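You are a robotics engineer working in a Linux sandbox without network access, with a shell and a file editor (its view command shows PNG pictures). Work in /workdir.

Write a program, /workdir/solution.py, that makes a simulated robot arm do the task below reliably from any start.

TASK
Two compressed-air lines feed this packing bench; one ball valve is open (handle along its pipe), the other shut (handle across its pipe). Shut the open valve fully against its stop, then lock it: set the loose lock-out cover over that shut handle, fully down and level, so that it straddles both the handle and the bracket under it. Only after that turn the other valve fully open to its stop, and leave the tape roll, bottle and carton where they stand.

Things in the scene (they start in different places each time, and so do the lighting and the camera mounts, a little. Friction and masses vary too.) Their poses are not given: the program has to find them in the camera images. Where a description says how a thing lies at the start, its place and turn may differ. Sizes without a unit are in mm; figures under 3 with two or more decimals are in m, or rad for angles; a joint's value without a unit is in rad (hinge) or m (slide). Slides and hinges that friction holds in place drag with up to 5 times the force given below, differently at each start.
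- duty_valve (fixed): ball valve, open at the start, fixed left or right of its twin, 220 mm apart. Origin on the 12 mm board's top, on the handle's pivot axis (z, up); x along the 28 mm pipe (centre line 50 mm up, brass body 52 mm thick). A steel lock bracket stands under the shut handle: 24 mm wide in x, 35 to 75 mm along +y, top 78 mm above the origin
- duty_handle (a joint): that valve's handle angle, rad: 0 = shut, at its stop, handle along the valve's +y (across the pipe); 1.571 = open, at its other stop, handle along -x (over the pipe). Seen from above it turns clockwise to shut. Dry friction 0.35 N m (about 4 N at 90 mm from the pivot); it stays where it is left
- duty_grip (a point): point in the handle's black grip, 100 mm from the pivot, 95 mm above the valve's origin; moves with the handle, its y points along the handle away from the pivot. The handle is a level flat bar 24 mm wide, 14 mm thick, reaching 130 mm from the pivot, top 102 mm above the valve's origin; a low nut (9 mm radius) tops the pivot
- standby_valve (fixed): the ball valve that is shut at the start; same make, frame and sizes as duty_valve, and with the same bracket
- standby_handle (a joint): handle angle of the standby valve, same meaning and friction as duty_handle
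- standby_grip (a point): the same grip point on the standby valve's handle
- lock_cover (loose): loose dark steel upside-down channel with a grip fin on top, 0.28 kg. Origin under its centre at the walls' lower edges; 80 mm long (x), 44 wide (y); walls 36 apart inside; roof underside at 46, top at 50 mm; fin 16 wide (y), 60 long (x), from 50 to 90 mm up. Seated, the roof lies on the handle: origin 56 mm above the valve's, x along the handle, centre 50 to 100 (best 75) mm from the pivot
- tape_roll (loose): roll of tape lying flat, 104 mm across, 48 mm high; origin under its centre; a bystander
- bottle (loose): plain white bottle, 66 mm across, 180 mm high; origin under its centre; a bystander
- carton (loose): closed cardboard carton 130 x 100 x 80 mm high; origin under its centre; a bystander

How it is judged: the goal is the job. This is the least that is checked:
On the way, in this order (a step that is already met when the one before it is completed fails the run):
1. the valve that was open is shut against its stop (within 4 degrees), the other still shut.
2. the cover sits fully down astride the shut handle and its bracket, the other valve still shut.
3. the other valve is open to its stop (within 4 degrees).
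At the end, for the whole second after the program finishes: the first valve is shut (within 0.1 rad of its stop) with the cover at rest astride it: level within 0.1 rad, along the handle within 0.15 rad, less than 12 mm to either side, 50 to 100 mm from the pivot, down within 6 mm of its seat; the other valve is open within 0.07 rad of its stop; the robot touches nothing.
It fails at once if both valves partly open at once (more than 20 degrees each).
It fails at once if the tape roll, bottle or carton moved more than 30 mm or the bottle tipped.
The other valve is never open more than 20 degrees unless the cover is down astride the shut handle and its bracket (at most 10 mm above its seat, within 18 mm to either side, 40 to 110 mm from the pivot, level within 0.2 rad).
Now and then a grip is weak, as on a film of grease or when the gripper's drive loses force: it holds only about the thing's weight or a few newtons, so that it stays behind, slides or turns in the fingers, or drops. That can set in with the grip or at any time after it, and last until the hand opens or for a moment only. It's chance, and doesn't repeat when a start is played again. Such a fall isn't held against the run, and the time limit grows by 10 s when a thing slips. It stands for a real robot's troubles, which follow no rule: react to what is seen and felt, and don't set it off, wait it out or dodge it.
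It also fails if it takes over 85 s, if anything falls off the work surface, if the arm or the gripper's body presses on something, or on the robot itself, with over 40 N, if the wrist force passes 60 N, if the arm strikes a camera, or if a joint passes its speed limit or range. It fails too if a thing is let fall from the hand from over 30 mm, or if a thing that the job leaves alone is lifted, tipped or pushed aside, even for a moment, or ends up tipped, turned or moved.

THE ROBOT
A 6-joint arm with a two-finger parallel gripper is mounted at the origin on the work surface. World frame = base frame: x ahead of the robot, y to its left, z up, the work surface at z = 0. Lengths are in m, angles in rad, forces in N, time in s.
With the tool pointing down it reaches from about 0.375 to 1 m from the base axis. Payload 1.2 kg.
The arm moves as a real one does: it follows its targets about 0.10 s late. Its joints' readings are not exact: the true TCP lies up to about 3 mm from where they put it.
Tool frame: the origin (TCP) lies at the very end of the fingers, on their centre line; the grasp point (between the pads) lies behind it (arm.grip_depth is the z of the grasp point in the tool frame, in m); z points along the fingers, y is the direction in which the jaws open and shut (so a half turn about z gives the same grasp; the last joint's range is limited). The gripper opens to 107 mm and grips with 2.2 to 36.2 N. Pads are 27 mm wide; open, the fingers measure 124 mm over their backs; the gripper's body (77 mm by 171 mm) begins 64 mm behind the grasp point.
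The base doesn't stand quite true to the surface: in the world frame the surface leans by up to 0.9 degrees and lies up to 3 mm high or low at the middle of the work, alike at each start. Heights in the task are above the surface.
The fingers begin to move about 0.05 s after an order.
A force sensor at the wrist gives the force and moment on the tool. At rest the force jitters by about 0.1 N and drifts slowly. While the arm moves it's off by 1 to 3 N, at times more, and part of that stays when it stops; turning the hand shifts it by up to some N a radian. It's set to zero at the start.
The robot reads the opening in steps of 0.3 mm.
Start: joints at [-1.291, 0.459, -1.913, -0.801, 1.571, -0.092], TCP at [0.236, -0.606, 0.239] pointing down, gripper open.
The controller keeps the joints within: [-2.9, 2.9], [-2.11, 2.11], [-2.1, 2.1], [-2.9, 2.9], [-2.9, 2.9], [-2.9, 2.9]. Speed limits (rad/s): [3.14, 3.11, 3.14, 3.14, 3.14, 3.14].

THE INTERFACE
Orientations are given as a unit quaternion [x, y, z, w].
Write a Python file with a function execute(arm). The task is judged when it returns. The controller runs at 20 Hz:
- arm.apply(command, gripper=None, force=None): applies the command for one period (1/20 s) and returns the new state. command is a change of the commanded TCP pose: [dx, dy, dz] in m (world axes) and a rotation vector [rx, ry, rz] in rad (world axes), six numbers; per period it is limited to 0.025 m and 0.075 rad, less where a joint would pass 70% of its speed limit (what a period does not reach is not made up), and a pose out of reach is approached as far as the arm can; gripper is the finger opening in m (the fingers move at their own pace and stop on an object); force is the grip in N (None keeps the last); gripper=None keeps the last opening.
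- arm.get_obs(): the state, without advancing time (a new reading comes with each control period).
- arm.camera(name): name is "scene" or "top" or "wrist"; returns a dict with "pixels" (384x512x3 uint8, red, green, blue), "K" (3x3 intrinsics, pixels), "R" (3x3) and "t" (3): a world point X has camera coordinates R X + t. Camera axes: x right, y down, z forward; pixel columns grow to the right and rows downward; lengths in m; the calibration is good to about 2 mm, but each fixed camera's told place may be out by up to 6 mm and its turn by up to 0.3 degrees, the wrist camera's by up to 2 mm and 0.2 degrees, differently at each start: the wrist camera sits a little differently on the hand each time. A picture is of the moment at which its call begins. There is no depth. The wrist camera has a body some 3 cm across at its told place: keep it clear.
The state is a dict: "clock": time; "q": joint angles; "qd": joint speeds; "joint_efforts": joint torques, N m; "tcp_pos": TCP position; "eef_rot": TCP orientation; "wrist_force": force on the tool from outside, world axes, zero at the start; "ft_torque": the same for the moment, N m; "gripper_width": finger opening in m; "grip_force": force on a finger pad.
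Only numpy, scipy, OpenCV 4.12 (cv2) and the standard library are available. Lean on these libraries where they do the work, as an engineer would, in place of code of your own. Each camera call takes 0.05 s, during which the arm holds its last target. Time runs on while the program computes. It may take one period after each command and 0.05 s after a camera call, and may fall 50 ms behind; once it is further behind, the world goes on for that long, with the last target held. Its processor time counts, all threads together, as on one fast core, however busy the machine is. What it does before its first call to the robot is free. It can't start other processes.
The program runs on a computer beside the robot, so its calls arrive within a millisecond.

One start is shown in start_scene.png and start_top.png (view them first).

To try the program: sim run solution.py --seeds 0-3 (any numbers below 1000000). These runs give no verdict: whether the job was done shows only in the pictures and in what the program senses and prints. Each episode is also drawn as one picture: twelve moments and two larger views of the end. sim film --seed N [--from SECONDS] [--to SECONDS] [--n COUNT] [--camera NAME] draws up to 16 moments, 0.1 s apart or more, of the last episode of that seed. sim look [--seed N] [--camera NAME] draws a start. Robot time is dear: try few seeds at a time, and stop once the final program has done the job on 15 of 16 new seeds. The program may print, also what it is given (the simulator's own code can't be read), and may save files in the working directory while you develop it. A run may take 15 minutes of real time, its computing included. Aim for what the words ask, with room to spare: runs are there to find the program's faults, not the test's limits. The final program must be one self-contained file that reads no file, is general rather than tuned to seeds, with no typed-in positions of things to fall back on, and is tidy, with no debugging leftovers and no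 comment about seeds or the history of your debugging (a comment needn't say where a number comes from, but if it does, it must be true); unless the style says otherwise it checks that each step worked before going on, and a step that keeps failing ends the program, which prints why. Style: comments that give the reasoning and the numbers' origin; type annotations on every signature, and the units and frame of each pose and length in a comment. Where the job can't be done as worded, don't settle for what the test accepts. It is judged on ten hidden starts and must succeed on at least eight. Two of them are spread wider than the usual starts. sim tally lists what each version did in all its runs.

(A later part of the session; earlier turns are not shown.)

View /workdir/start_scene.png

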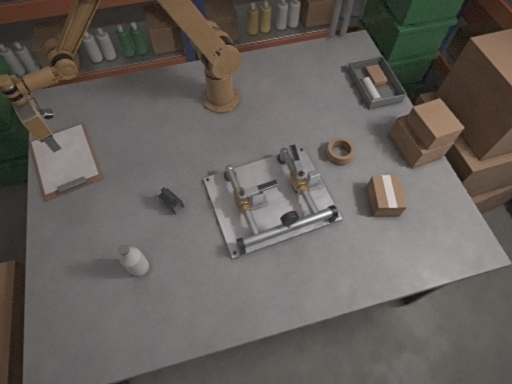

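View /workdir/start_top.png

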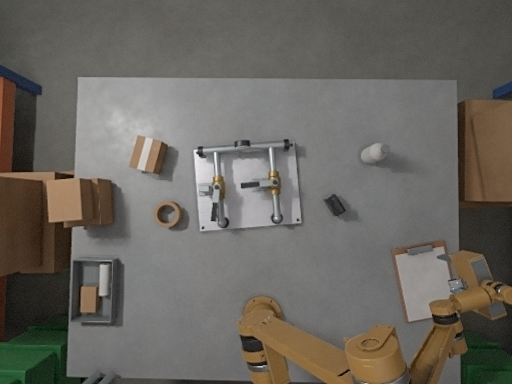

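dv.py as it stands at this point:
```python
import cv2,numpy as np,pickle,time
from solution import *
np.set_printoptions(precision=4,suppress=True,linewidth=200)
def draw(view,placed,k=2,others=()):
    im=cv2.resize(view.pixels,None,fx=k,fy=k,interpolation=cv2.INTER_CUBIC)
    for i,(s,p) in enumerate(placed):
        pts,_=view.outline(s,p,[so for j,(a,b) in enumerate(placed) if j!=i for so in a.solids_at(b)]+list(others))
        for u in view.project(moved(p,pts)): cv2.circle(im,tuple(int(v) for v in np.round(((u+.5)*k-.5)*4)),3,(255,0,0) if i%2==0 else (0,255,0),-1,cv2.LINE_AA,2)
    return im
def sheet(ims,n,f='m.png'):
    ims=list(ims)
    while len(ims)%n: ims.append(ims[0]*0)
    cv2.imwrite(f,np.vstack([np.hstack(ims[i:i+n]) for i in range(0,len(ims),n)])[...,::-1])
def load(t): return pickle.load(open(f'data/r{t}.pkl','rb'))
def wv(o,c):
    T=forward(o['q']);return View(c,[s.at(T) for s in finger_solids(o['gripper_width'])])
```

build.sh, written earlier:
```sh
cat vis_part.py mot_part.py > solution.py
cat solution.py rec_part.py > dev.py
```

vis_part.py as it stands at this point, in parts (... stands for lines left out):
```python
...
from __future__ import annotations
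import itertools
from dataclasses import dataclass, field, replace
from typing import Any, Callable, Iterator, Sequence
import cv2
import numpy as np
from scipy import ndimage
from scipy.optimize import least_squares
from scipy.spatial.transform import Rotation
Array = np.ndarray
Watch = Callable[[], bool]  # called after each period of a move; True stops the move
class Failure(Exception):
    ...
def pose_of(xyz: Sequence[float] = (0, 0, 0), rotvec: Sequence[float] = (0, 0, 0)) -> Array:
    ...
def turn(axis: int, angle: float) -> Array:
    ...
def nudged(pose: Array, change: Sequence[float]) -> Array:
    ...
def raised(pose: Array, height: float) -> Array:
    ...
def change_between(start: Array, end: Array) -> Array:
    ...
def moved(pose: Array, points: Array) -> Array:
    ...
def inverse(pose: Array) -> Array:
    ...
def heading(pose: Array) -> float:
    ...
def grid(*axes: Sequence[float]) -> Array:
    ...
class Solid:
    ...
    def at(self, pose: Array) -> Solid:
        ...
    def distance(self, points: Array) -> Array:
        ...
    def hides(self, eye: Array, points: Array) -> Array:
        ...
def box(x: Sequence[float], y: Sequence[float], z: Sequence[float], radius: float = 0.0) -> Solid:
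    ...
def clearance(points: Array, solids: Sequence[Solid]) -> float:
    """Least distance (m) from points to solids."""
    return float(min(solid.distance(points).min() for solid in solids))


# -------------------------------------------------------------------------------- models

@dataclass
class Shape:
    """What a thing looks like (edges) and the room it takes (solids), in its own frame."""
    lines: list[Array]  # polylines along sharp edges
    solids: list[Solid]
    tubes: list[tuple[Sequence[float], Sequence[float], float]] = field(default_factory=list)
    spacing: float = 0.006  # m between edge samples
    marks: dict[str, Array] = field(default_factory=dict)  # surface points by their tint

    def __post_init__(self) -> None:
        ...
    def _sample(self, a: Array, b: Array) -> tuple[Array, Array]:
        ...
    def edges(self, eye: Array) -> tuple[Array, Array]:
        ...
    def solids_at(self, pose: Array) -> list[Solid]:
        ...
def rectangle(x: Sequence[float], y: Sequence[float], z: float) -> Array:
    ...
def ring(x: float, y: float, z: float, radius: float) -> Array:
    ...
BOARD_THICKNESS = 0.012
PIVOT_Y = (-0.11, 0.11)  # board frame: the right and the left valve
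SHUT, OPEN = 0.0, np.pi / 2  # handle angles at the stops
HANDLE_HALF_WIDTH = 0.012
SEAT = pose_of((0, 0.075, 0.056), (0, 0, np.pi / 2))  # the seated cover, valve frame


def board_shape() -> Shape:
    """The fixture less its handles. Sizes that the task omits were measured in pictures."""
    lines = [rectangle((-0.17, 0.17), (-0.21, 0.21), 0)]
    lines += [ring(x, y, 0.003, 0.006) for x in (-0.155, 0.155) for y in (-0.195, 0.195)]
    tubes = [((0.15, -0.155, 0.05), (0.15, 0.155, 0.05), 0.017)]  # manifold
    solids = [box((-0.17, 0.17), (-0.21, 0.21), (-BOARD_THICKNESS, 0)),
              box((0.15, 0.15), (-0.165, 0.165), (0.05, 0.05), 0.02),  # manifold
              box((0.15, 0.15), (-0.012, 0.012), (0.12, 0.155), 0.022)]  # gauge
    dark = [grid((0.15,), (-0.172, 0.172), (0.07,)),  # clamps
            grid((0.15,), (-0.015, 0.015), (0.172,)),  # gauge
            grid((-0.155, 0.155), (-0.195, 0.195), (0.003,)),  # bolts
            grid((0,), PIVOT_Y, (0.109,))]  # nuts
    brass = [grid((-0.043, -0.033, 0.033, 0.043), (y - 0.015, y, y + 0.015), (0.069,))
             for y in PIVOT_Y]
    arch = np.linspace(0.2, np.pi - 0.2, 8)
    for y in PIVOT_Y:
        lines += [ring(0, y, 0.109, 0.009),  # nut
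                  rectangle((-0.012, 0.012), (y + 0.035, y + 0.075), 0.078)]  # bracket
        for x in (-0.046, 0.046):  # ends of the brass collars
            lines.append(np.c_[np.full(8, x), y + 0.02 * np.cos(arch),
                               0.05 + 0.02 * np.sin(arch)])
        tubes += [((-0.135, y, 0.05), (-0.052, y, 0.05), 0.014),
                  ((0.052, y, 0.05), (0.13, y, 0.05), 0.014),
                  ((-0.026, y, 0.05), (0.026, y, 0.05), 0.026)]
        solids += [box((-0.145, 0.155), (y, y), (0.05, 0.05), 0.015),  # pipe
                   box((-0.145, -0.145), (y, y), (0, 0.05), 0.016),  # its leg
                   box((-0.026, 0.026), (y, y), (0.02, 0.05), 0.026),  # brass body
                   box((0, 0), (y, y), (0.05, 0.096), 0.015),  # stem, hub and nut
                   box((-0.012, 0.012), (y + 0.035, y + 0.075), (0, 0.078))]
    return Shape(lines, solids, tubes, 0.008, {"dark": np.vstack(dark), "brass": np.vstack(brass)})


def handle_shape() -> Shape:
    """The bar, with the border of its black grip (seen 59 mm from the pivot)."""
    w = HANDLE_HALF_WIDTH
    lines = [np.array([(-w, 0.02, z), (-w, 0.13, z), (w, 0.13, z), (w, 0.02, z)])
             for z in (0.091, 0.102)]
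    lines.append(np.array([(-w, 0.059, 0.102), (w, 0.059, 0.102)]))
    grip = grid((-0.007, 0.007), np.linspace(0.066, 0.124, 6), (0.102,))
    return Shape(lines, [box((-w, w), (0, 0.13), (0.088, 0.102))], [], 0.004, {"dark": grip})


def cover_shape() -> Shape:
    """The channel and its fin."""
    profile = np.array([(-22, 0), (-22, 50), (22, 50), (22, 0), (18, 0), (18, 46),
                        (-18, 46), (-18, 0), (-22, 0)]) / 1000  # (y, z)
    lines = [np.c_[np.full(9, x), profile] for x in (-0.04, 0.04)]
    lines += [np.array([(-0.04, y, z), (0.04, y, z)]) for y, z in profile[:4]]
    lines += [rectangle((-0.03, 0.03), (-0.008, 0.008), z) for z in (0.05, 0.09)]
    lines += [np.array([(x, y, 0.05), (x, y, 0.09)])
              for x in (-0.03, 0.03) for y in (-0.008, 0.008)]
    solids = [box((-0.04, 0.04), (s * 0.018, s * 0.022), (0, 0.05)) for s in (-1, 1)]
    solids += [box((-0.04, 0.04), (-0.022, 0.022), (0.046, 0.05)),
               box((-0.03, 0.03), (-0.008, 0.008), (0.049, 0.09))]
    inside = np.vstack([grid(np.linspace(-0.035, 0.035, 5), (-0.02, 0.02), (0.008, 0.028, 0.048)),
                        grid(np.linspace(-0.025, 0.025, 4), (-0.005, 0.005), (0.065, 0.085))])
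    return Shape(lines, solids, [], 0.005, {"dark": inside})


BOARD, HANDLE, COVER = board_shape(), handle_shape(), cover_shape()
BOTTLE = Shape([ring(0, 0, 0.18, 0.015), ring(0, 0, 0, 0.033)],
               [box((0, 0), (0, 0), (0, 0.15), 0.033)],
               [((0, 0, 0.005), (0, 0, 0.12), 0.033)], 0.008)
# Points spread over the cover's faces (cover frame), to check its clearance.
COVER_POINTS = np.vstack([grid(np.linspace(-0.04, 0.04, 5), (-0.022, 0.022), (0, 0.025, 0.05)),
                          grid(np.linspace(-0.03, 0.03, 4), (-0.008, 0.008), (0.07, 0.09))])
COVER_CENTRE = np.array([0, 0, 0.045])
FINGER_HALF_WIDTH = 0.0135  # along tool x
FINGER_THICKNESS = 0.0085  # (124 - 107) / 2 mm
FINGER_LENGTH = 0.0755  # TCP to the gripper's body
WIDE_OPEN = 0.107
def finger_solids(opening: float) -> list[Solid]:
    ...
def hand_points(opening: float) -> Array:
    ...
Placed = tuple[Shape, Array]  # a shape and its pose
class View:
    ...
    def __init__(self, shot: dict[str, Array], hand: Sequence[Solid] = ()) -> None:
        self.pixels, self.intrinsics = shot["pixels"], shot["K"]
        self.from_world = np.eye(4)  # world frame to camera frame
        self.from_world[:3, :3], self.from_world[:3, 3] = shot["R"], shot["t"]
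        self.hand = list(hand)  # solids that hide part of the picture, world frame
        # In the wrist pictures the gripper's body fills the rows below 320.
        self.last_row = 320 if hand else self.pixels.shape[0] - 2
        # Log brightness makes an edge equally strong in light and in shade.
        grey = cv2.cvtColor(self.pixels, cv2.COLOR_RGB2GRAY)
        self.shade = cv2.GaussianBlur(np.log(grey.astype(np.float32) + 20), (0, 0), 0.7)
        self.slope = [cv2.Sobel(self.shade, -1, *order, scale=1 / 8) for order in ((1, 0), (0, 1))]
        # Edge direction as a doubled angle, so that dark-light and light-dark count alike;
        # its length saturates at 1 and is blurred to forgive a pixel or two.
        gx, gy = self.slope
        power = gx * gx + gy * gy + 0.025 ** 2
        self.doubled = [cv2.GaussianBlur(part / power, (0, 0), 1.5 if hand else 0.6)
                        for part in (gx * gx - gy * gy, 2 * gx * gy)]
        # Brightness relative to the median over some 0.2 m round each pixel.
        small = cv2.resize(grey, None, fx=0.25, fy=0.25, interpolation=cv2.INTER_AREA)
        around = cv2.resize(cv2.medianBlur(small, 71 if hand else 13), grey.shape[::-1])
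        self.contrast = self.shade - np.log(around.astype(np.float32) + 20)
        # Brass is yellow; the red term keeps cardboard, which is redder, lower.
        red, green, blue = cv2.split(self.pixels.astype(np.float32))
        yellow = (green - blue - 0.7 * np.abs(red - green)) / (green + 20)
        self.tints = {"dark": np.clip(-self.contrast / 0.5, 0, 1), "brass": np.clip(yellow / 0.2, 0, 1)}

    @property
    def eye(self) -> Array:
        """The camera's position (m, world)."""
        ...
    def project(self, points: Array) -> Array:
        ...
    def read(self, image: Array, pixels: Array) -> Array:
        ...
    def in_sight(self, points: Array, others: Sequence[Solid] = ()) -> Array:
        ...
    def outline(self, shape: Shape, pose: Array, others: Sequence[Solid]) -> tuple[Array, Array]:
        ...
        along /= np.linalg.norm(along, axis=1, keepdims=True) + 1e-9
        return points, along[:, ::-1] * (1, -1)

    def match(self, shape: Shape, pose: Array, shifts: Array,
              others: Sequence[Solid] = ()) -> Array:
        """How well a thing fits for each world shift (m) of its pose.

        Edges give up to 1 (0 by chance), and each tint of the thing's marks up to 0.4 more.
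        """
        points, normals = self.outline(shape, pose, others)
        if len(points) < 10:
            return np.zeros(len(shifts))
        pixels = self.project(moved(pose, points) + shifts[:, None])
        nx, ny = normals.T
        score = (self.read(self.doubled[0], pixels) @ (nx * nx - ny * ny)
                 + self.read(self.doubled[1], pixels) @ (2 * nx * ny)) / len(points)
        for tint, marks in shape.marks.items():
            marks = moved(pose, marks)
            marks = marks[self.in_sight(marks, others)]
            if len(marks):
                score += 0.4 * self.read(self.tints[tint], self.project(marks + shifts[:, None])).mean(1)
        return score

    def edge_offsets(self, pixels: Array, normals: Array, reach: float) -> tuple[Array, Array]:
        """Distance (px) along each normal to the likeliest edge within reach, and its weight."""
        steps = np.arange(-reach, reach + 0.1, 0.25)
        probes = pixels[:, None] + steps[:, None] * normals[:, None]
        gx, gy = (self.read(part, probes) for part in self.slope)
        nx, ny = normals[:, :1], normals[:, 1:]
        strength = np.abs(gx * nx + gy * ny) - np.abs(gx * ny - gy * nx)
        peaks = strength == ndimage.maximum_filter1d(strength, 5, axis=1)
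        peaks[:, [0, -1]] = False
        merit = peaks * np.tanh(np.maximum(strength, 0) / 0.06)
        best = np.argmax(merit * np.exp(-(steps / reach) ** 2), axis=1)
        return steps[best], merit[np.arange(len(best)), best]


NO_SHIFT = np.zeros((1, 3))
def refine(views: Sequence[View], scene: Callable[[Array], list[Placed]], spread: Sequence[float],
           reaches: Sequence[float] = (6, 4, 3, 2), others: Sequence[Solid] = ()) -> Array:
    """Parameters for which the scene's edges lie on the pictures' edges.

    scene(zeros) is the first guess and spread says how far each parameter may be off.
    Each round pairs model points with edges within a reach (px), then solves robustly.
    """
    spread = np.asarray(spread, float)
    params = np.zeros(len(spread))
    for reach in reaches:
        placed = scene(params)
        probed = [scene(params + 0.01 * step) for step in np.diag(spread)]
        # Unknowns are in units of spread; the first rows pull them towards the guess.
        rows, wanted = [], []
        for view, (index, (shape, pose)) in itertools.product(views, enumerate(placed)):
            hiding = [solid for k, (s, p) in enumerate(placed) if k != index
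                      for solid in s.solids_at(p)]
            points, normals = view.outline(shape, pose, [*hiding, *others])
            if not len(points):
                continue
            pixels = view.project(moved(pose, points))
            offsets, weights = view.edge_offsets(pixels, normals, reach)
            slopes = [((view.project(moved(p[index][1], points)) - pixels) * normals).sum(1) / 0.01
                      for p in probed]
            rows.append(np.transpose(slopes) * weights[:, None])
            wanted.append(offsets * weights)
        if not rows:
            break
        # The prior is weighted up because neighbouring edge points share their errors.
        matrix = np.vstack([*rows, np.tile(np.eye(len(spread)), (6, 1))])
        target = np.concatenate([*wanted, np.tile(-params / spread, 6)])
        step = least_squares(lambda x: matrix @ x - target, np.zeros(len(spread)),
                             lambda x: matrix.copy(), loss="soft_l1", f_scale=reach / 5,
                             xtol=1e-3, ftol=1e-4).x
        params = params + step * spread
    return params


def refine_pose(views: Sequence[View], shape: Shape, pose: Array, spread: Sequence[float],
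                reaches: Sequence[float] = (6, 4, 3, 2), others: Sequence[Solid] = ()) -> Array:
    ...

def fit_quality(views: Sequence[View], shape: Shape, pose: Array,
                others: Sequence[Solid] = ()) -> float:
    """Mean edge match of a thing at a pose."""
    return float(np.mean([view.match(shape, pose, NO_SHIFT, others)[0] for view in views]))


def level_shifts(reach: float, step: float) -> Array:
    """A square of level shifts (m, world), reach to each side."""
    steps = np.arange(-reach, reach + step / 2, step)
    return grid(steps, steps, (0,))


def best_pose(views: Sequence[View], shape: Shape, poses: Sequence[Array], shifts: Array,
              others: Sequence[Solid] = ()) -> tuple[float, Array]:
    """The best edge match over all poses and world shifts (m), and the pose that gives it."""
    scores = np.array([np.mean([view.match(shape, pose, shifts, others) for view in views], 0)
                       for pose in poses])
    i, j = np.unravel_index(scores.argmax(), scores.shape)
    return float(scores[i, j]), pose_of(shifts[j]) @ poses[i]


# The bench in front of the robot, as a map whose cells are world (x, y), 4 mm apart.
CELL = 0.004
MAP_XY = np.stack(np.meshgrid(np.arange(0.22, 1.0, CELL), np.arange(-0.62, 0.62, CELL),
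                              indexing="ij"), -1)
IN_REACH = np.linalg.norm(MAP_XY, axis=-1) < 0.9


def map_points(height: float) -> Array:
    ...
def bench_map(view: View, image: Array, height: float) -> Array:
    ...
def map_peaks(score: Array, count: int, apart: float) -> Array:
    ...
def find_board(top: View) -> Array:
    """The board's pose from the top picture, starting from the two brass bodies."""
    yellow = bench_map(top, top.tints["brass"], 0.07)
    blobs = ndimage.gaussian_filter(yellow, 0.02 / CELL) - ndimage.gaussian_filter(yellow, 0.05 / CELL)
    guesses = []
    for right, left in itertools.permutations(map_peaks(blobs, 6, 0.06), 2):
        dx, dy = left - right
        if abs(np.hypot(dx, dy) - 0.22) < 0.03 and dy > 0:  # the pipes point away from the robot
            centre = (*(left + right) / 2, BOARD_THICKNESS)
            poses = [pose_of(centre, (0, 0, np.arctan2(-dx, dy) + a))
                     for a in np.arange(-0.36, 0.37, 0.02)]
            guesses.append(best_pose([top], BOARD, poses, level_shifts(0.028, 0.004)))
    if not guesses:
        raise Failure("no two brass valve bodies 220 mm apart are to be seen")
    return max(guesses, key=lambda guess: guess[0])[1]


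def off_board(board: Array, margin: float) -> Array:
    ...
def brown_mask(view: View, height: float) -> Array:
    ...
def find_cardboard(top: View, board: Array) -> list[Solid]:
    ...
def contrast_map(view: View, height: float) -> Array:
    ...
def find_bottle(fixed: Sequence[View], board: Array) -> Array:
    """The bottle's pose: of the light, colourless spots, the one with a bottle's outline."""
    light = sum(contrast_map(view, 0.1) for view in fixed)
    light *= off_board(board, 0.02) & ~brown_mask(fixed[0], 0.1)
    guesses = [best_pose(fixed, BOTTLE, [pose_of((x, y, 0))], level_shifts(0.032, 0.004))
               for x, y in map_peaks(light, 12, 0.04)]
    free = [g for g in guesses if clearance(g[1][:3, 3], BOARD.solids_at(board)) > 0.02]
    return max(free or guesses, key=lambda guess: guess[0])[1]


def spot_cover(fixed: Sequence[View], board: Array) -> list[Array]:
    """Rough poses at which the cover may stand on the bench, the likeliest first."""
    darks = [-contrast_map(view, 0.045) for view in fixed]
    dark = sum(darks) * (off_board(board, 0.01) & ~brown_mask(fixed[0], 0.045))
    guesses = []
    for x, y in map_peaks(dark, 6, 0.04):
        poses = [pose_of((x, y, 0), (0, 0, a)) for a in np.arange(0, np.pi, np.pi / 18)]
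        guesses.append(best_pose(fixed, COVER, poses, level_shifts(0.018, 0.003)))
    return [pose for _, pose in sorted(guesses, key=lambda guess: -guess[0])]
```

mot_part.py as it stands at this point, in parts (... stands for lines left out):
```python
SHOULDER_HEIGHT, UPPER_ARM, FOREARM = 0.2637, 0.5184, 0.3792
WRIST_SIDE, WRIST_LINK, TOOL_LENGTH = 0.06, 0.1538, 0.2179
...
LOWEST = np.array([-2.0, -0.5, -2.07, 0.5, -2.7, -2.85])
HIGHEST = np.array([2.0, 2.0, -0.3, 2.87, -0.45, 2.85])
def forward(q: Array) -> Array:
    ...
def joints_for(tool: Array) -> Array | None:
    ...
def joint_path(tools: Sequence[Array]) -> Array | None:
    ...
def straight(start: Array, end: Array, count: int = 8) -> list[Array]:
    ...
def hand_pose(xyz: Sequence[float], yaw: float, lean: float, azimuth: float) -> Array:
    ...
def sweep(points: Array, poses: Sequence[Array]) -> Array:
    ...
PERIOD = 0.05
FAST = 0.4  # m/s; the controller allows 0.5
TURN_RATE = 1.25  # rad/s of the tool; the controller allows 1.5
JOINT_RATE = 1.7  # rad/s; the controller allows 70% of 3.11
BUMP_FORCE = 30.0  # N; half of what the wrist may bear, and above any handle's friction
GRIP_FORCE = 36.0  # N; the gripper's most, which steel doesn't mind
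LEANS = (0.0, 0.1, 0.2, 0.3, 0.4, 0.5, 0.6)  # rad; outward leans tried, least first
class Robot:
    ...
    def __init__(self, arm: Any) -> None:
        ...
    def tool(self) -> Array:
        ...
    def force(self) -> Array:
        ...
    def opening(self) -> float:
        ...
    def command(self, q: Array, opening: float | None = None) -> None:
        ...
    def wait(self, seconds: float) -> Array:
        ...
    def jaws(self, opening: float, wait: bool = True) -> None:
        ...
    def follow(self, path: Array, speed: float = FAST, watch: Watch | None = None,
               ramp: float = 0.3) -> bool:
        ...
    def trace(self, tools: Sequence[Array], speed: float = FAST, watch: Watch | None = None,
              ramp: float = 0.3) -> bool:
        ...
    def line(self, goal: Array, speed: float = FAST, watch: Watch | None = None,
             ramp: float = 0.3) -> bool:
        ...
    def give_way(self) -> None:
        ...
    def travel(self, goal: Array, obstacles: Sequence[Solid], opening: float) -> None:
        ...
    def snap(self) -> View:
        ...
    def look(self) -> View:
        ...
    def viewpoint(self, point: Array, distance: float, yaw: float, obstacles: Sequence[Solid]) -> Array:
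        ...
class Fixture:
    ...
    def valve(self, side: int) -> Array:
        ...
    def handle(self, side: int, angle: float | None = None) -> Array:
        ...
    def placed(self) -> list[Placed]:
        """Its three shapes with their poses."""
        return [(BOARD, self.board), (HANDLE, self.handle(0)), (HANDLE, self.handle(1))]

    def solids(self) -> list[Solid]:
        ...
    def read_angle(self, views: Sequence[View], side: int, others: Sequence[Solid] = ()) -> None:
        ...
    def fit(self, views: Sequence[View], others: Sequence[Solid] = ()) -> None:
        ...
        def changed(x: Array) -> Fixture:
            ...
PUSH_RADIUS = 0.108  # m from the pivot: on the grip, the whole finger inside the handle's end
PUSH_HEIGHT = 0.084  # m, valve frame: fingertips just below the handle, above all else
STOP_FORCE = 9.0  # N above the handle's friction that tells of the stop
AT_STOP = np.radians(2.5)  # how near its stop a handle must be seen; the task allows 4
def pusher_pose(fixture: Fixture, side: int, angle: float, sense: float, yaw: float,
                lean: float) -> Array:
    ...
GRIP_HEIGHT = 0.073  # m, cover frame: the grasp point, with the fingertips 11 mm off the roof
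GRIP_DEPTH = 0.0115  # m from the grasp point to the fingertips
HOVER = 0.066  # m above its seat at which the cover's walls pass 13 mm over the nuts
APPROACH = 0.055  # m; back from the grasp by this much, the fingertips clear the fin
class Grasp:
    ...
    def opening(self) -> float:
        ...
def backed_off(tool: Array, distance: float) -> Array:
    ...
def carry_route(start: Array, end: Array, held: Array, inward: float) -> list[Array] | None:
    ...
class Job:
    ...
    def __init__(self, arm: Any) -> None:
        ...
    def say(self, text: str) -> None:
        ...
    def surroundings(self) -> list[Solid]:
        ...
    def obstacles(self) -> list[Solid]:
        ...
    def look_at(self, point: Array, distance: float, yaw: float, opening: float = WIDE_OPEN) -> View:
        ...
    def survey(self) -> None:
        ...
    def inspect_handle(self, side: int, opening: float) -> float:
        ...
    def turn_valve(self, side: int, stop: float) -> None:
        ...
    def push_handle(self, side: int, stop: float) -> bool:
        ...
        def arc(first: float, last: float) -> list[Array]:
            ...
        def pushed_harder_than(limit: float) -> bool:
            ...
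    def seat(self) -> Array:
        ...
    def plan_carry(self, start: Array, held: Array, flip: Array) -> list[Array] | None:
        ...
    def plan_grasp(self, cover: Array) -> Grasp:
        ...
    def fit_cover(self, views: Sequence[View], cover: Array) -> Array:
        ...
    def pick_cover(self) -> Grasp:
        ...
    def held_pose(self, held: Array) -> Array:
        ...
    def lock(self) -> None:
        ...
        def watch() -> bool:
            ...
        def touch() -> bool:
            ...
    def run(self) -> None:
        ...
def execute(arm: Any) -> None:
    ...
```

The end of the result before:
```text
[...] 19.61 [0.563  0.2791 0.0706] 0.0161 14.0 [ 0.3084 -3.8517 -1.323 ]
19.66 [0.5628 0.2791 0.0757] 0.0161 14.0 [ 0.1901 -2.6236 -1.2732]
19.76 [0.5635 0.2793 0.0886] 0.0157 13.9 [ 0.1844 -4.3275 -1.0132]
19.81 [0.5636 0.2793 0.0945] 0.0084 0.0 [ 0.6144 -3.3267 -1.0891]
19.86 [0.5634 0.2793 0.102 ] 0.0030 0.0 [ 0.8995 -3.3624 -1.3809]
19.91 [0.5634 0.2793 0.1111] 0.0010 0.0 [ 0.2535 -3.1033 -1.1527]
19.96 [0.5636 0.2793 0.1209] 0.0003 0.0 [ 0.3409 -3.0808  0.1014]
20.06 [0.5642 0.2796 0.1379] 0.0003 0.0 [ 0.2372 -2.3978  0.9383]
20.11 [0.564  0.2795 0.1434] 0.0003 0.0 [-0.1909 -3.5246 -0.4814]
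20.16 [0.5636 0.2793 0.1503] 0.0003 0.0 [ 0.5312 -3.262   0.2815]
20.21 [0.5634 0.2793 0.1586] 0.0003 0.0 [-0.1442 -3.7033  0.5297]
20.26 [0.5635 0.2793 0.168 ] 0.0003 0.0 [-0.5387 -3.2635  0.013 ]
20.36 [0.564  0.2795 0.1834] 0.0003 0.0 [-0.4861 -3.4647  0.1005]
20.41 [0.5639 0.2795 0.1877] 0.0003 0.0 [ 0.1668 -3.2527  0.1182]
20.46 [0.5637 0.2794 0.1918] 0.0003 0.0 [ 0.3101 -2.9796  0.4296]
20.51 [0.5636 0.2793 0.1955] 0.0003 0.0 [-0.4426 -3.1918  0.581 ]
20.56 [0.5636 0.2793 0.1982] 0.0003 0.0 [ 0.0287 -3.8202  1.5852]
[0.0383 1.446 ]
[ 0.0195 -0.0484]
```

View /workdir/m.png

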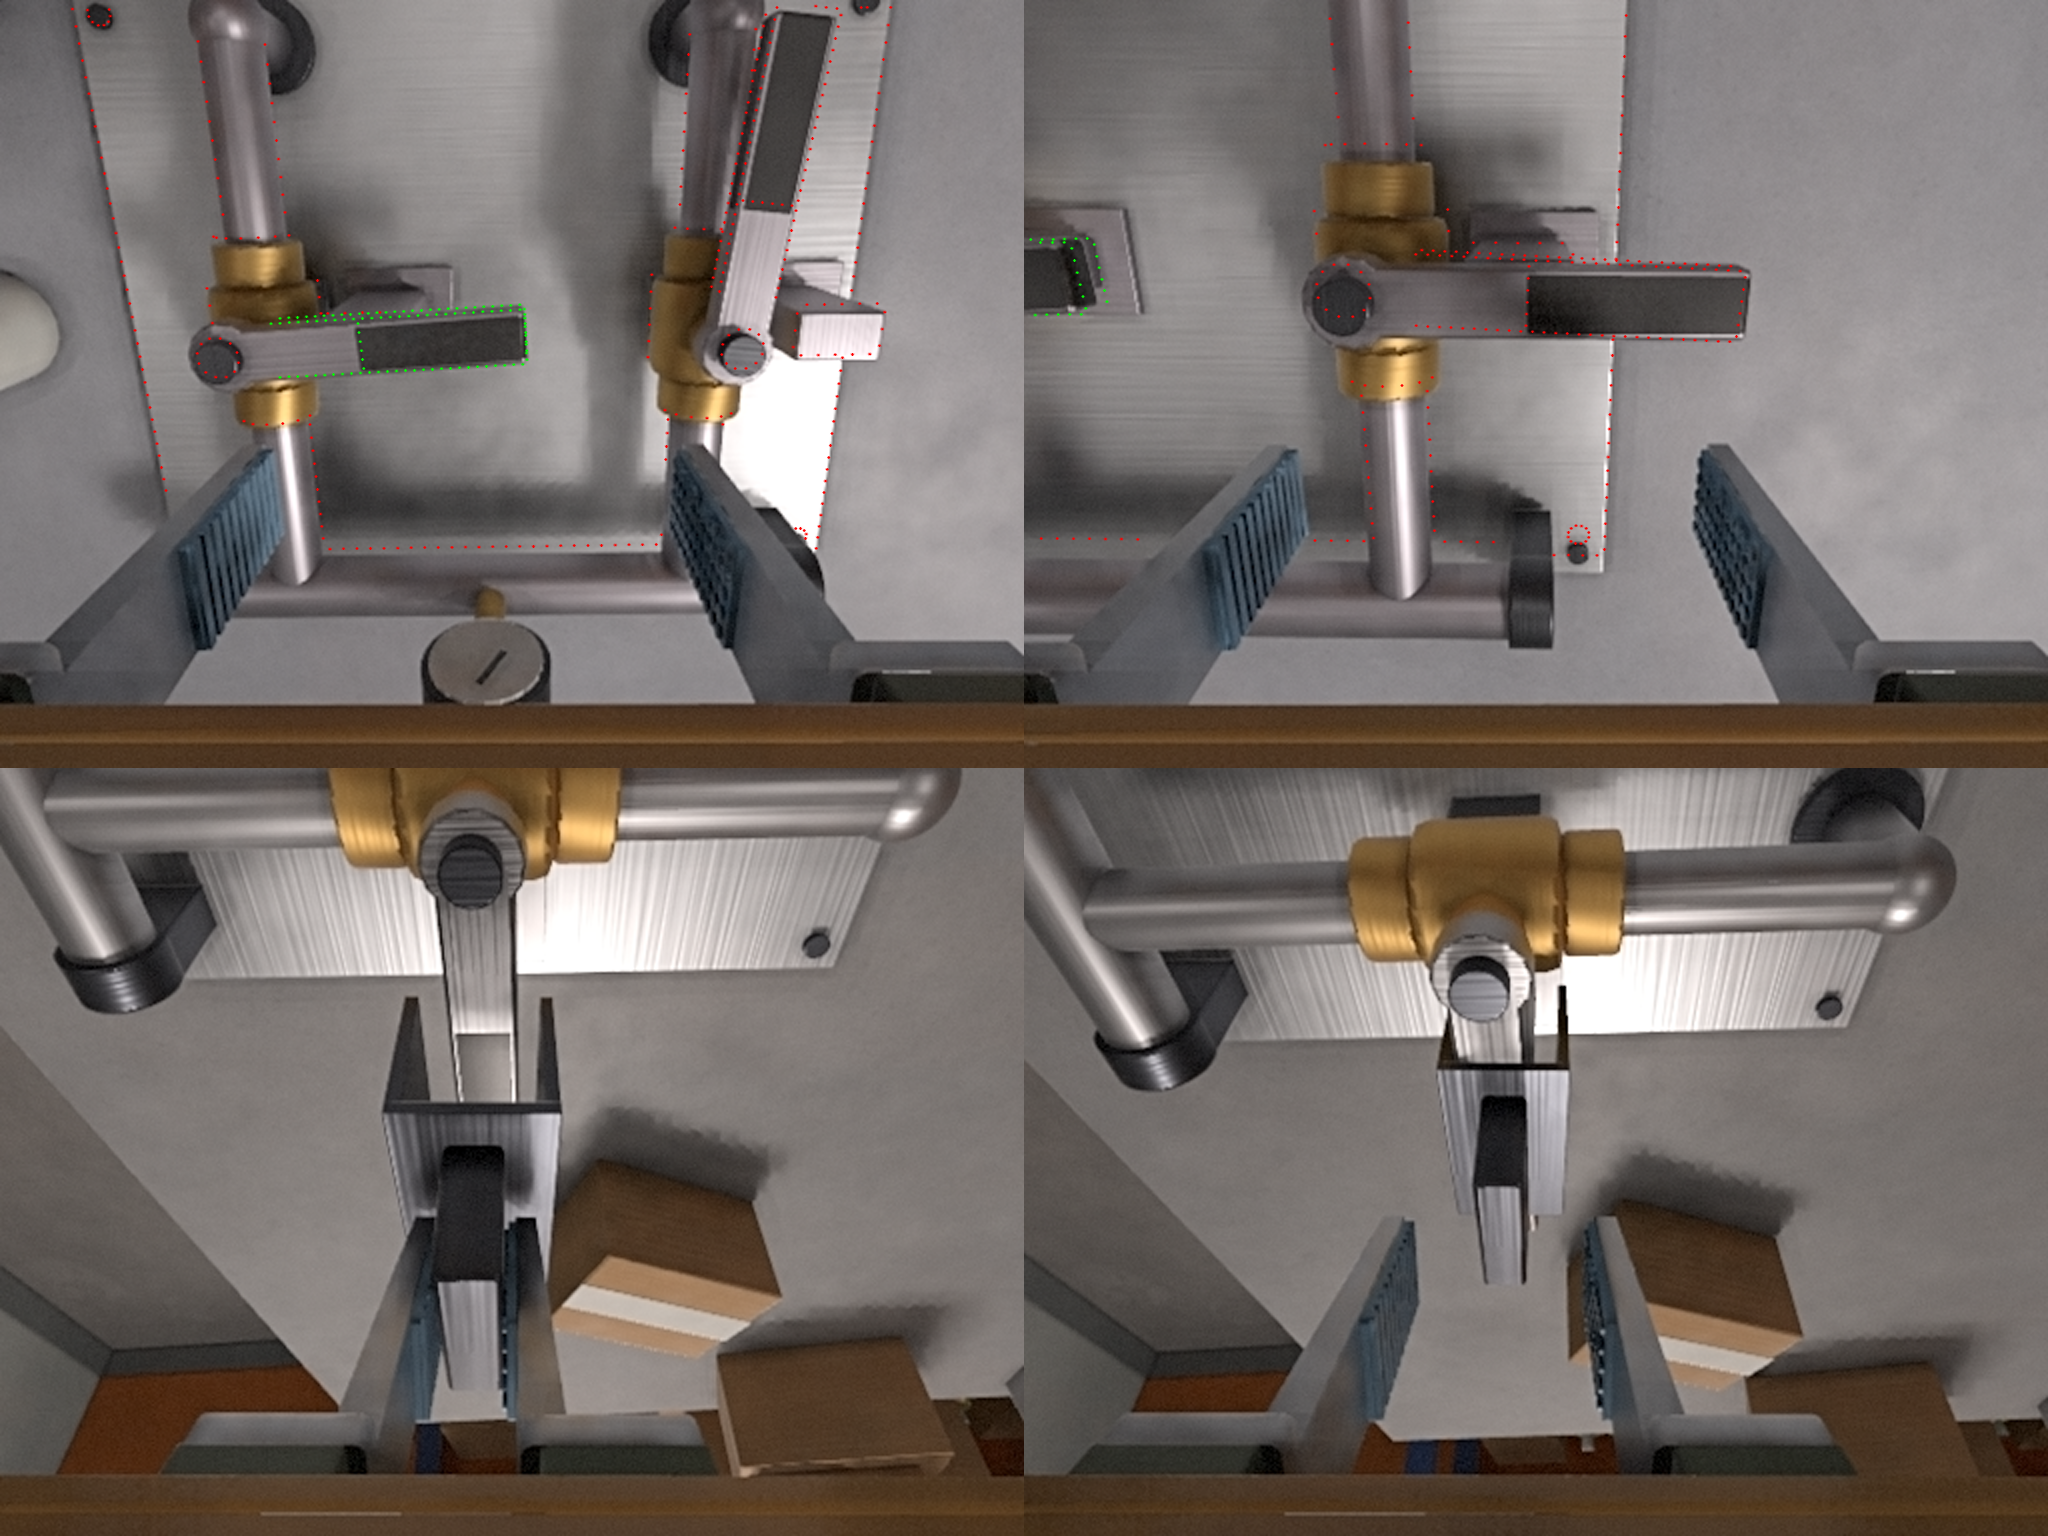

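```bash
cd /workdir; python3 - <<'E'
s=open('vis_part.py').read()
def rep(a,b):
    global s
    assert s.count(a)==1,(a,s.count(a))
    s=s.replace(a,b)
rep('''    marks: dict[str, Array] = field(default_factory=dict)  # surface points by their tint
''','''    marks: Array | None = None  # points that look dark, or brassy if that is the channel
    channel: str = "shade"  # the image in which its edges show: "shade" or "brass"
''')
a=s.index("def board_shape");b=s.index("def handle_shape")
s=s[:a]+'''def board_shape() -> Shape:
    """The fixture's steel parts. Sizes that the task omits were measured in pictures."""
    bolts = grid((-0.154, 0.154), (-0.195, 0.195), (0.004,))
    lines = [rectangle((-0.169, 0.169), (-0.209, 0.209), 0), *(ring(*at, 0.006) for at in bolts)]
    tubes = []
    solids = [box((-0.17, 0.17), (-0.21, 0.21), (-BOARD_THICKNESS, 0)),
              box((0.15, 0.15), (-0.165, 0.165), (0.05, 0.05), 0.022),  # manifold
              box((0.15, 0.15), (-0.012, 0.012), (0.12, 0.155), 0.022)]  # gauge
    for y in PIVOT_Y:
        lines += [ring(0, y, 0.109, 0.009),  # nut
                  rectangle((-0.012, 0.012), (y + 0.035, y + 0.075), 0.078)]  # bracket
        tubes += [((-0.135, y, 0.05), (-0.052, y, 0.05), 0.014),
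                  ((0.052, y, 0.05), (0.13, y, 0.05), 0.014)]
        solids += [box((-0.145, 0.15), (y, y), (0.05, 0.05), 0.014),  # pipe
                   box((-0.145, -0.145), (y, y), (0, 0.05), 0.016),  # its leg
                   box((-0.02, 0.02), (y, y), (0.02, 0.05), 0.026),  # brass body
                   box((0, 0), (y, y), (0.05, 0.095), 0.015),  # stem, hub and nut
                   box((-0.012, 0.012), (y + 0.035, y + 0.075), (0, 0.078))]
    dark = [bolts, grid((0,), PIVOT_Y, (0.109,)),  # and the nuts,
            grid((0.15,), (-0.172, 0.172), (0.07,)),  # the manifold's clamps
            grid((0.15,), (-0.015, 0.015), (0.172,))]  # and the gauge
    return Shape(lines, solids, tubes, 0.006, np.vstack(dark))


def brass_shape() -> Shape:
    """Both valve bodies (board frame), whose colour no shadow or glare imitates."""
    arch = np.linspace(0.2, np.pi - 0.2, 14)
    lines = [np.c_[np.full(14, x), y + 0.02 * np.cos(arch), 0.05 + 0.02 * np.sin(arch)]
             for x in (-0.046, 0.046) for y in PIVOT_Y]  # the collars' ends
    tubes = [((a, y, 0.05), (b, y, 0.05), radius) for y in PIVOT_Y for a, b, radius in
             ((-0.044, -0.03, 0.02), (-0.022, 0.022, 0.026), (0.03, 0.044, 0.02))]
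    marks = [grid((-0.042, -0.033, 0.033, 0.042), (y - 0.015, y, y + 0.015), (0.067,))
             for y in PIVOT_Y]
    return Shape(lines, [], tubes, 0.004, np.vstack(marks), "brass")


'''+s[b:]
rep('{"dark": grip}','grip');rep('{"dark": inside}','inside')
rep("BOARD, HANDLE, COVER = board_shape(), handle","BOARD, BRASS, HANDLE, COVER = board_shape(), brass_shape(), handle")
a=s.index("        self.shade = cv2.Gauss");b=s.index("    @property\n    def eye")
s=s[:a]+'''        shade = cv2.GaussianBlur(np.log(grey.astype(np.float32) + 20), (0, 0), 0.7)
        # The same, relative to the median over some 0.2 m round each pixel.
        small = cv2.resize(grey, None, fx=0.25, fy=0.25, interpolation=cv2.INTER_AREA)
        around = cv2.resize(cv2.medianBlur(small, 71 if hand else 13), grey.shape[::-1])
        self.contrast = shade - np.log(around.astype(np.float32) + 20)
        # Brass is yellow; the red term keeps cardboard, which is redder, lower.
        red, green, blue = cv2.split(self.pixels.astype(np.float32))
        yellow = cv2.GaussianBlur((green - blue - 0.7 * np.abs(red - green)) / (green + 20), (0, 0), 0.7)
        self.tints = {"shade": np.clip(-self.contrast / 0.5, 0, 1), "brass": np.clip(yellow / 0.2, 0, 1)}
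        self.slopes, self.doubled = {}, {}
        for channel, image in (("shade", shade), ("brass", 3 * yellow)):
            gx, gy = (cv2.Sobel(image, -1, *order, scale=1 / 8) for order in ((1, 0), (0, 1)))
            self.slopes[channel] = cv2.merge([gx, gy])
            # Edge direction as a doubled angle, so that dark-light and light-dark count
            # alike; its length saturates at 1 and is blurred to forgive a pixel or two.
            power = gx * gx + gy * gy + 0.025 ** 2
            doubled = cv2.merge([(gx * gx - gy * gy) / power, 2 * gx * gy / power])
            self.doubled[channel] = cv2.GaussianBlur(doubled, (0, 0), 1.5 if hand else 0.6)

'''+s[b:]
a=s.index("        score = (self.read(self.doubled[0]");b=s.index("    def edge_offsets")
s=s[:a]+'''        expected = np.c_[nx * nx - ny * ny, 2 * nx * ny] / len(points)
        score = np.tensordot(self.read(self.doubled[shape.channel], pixels), expected)
        if shape.marks is not None:
            marks = moved(pose, shape.marks)
            marks = marks[self.in_sight(marks, others)]
            if len(marks):
                pixels = self.project(marks + shifts[:, None])
                score += 0.4 * self.read(self.tints[shape.channel], pixels).mean(1)
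        return score

'''+s[b:]
rep("and each tint of the thing's marks up to 0.4 more","and the tint of its marks up to 0.4 more")
rep("def edge_offsets(self, pixels: Array, normals: Array, reach: float) -> tuple[Array, Array]:","def edge_offsets(self, channel: str, pixels: Array, normals: Array,\n                     reach: float) -> tuple[Array, Array]:")
rep("gx, gy = (self.read(part, probes) for part in self.slope)","gx, gy = cv2.split(self.read(self.slopes[channel], probes))")
rep("view.edge_offsets(pixels,","view.edge_offsets(shape.channel, pixels,")
a=s.index("def best_pose");b=s.index("# The bench in front")
s=s[:a]+'''def best_pose(views: Sequence[View], shapes: Sequence[Shape], poses: Sequence[Array], shifts: Array,
              others: Sequence[Solid] = ()) -> tuple[float, Array]:
    """The best match of shapes in one frame over all poses and world shifts (m), and its pose."""
    scores = np.array([np.mean([view.match(shape, pose, shifts, others)
                                for view in views for shape in shapes], 0) for pose in poses])
    i, j = np.unravel_index(scores.argmax(), scores.shape)
    return float(scores[i, j]), pose_of(shifts[j]) @ poses[i]


'''+s[b:]
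rep("best_pose([top], BOARD,","best_pose([top], (BOARD, BRASS),")
rep("best_pose(fixed, BOTTLE,","best_pose(fixed, [BOTTLE],")
rep("best_pose(fixed, COVER,","best_pose(fixed, [COVER],")
rep('''def level_shifts(reach: float, step: float) -> Array:
    """A square of level shifts (m, world), reach to each side."""''','''def shifts_within(reach: float, step: float, heights: Sequence[float] = (0,)) -> Array:
    """World shifts (m): a square grid, reach to each side, at each of the heights."""''')
rep("grid(steps, steps, (0,))","grid(steps, steps, heights)")
s=s.replace("level_shifts","shifts_within")
open('vis_part.py','w').write(s)
s=open('mot_part.py').read()
s=s.replace("level_shifts","shifts_within")
rep('''return [(BOARD, self.board), (HANDLE''','''return [(BOARD, self.board), (BRASS, self.board),\n                (HANDLE''')
open('mot_part.py','w').write(s)
E
sh build.sh; cat > t8.py <<'E'
from dv import *
import glob
ims=[]
for t in (88574,44579,90625,19050,76007,89666,50694):
    r=load(t);W=[(o,c) for n,o,c in r['cam'] if n=='wrist'];top=View(r['cam'][1][2])
    t0=time.process_time()
    f=Fixture(find_board(top),np.zeros(2));b0=f.board;v=wv(*W[1])
    turned=[f.board@turn(2,a) for a in np.arange(-.05,.051,.0125)]
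    s,f.board=best_pose([v],(BOARD,BRASS),turned,shifts_within(.02,.0025,(-.005,0,.005)))
    for k in(0,1): f.read_angle([v],k)
    f.fit([v]);f.fit([v])
    print(t,'%.2f'%s,change_between(b0,f.board)[[0,1,5]],f.board[:3,3],'%.3f'%heading(f.board),f.board[:2,2],f.angles,np.array([fit_quality([v],*p) for p in f.placed()]),'%.2f'%(time.process_time()-t0))
    ims.append(draw(v,f.placed())[:640])
    d=int(np.argmax(f.angles));v=wv(*W[2]);f.read_angle([v],d);f.fit([v])
    print('                                  ',f.board[:3,3],'%.3f'%heading(f.board),f.board[:2,2],f.angles,np.array([fit_quality([v],*p) for p in f.placed()]))
    ims.append(draw(v,f.placed())[:640])
sheet(ims[2:8],2)
E
OMP_NUM_THREADS=1 python3 t8.py
```

View /workdir/m.png

```text
88574 0.85 [-0.0002 -0.0009  0.0071] [ 0.5778 -0.0209  0.0169] -0.137 [-0.0147  0.0065] [0.0697 1.3126] [0.9654 0.8093 0.8821 0.999 ] 1.50
                                   [ 0.578  -0.0209  0.0162] -0.137 [-0.0159  0.0018] [ 0.0566 -0.0026] [0.857  0.8658 0.8261 1.0008]
44579 0.66 [ 0.0087 -0.0096  0.0083] [ 0.5947 -0.0896  0.0172] 0.144 [-0.0146  0.0048] [0.0286 1.5116] [0.7378 0.489  0.9235 0.7435] 0.93
                                   [ 0.5953 -0.0897  0.0162] 0.143 [-0.0187  0.0021] [ 0.0191 -0.0093] [0.7412 0.6064 0.7763 0.8878]
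90625 0.78 [0.0001 0.0022 0.0104] [ 0.6761 -0.0498  0.0181] -0.117 [-0.0131  0.0018] [0.0414 1.4861] [0.9043 0.7032 0.9602 0.9764] 1.57
                                   [ 0.6765 -0.0497  0.016 ] -0.116 [-0.0139 -0.0083] [0.0413 0.0028] [0.7871 0.8172 0.8336 1.0379]
19050 0.76 [0.003  0.0059 0.0081] [ 0.631  -0.1081  0.0182] 0.033 [-0.0149  0.0062] [0.0614 1.4584] [0.8944 0.6917 0.9394 1.0444] 1.46
                                   [ 0.6318 -0.108   0.017 ] 0.035 [-0.0166 -0.0025] [0.0623 0.0031] [0.7438 0.7854 0.8775 1.0399]
76007 0.78 [ 0.0068 -0.0025  0.0104] [ 0.6228 -0.0865  0.0153] -0.117 [-0.0122  0.0044] [0.0818 1.5329] [0.9288 0.675  0.989  0.8976] 1.03
                                   [ 0.624  -0.0867  0.0142] -0.116 [-0.017 -0.002] [ 0.0923 -0.0012] [0.8743 0.8055 0.9065 0.997 ]
89666 0.79 [0.0022 0.0018 0.0096] [ 0.6662 -0.0062  0.0163] -0.058 [-0.0086  0.0021] [1.5458 0.0731] [0.8478 0.7868 0.9289 1.0019] 1.49
                                   [ 0.6661 -0.0067  0.0168] -0.058 [-0.0104  0.0003] [0.0202 0.0731] [0.8229 0.8654 0.9873 0.    ]
50694 0.85 [0.0038 0.0012 0.0078] [ 0.5718 -0.0768  0.0174] -0.030 [-0.0149  0.0053] [1.5569 0.069 ] [0.9719 0.7938 1.0069 0.9847] 1.07
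                                   [ 0.5718 -0.0771  0.0178] -0.029 [-0.0159  0.0008] [0.0076 0.069 ] [0.8165 0.8236 0.9694 0.    ]
```

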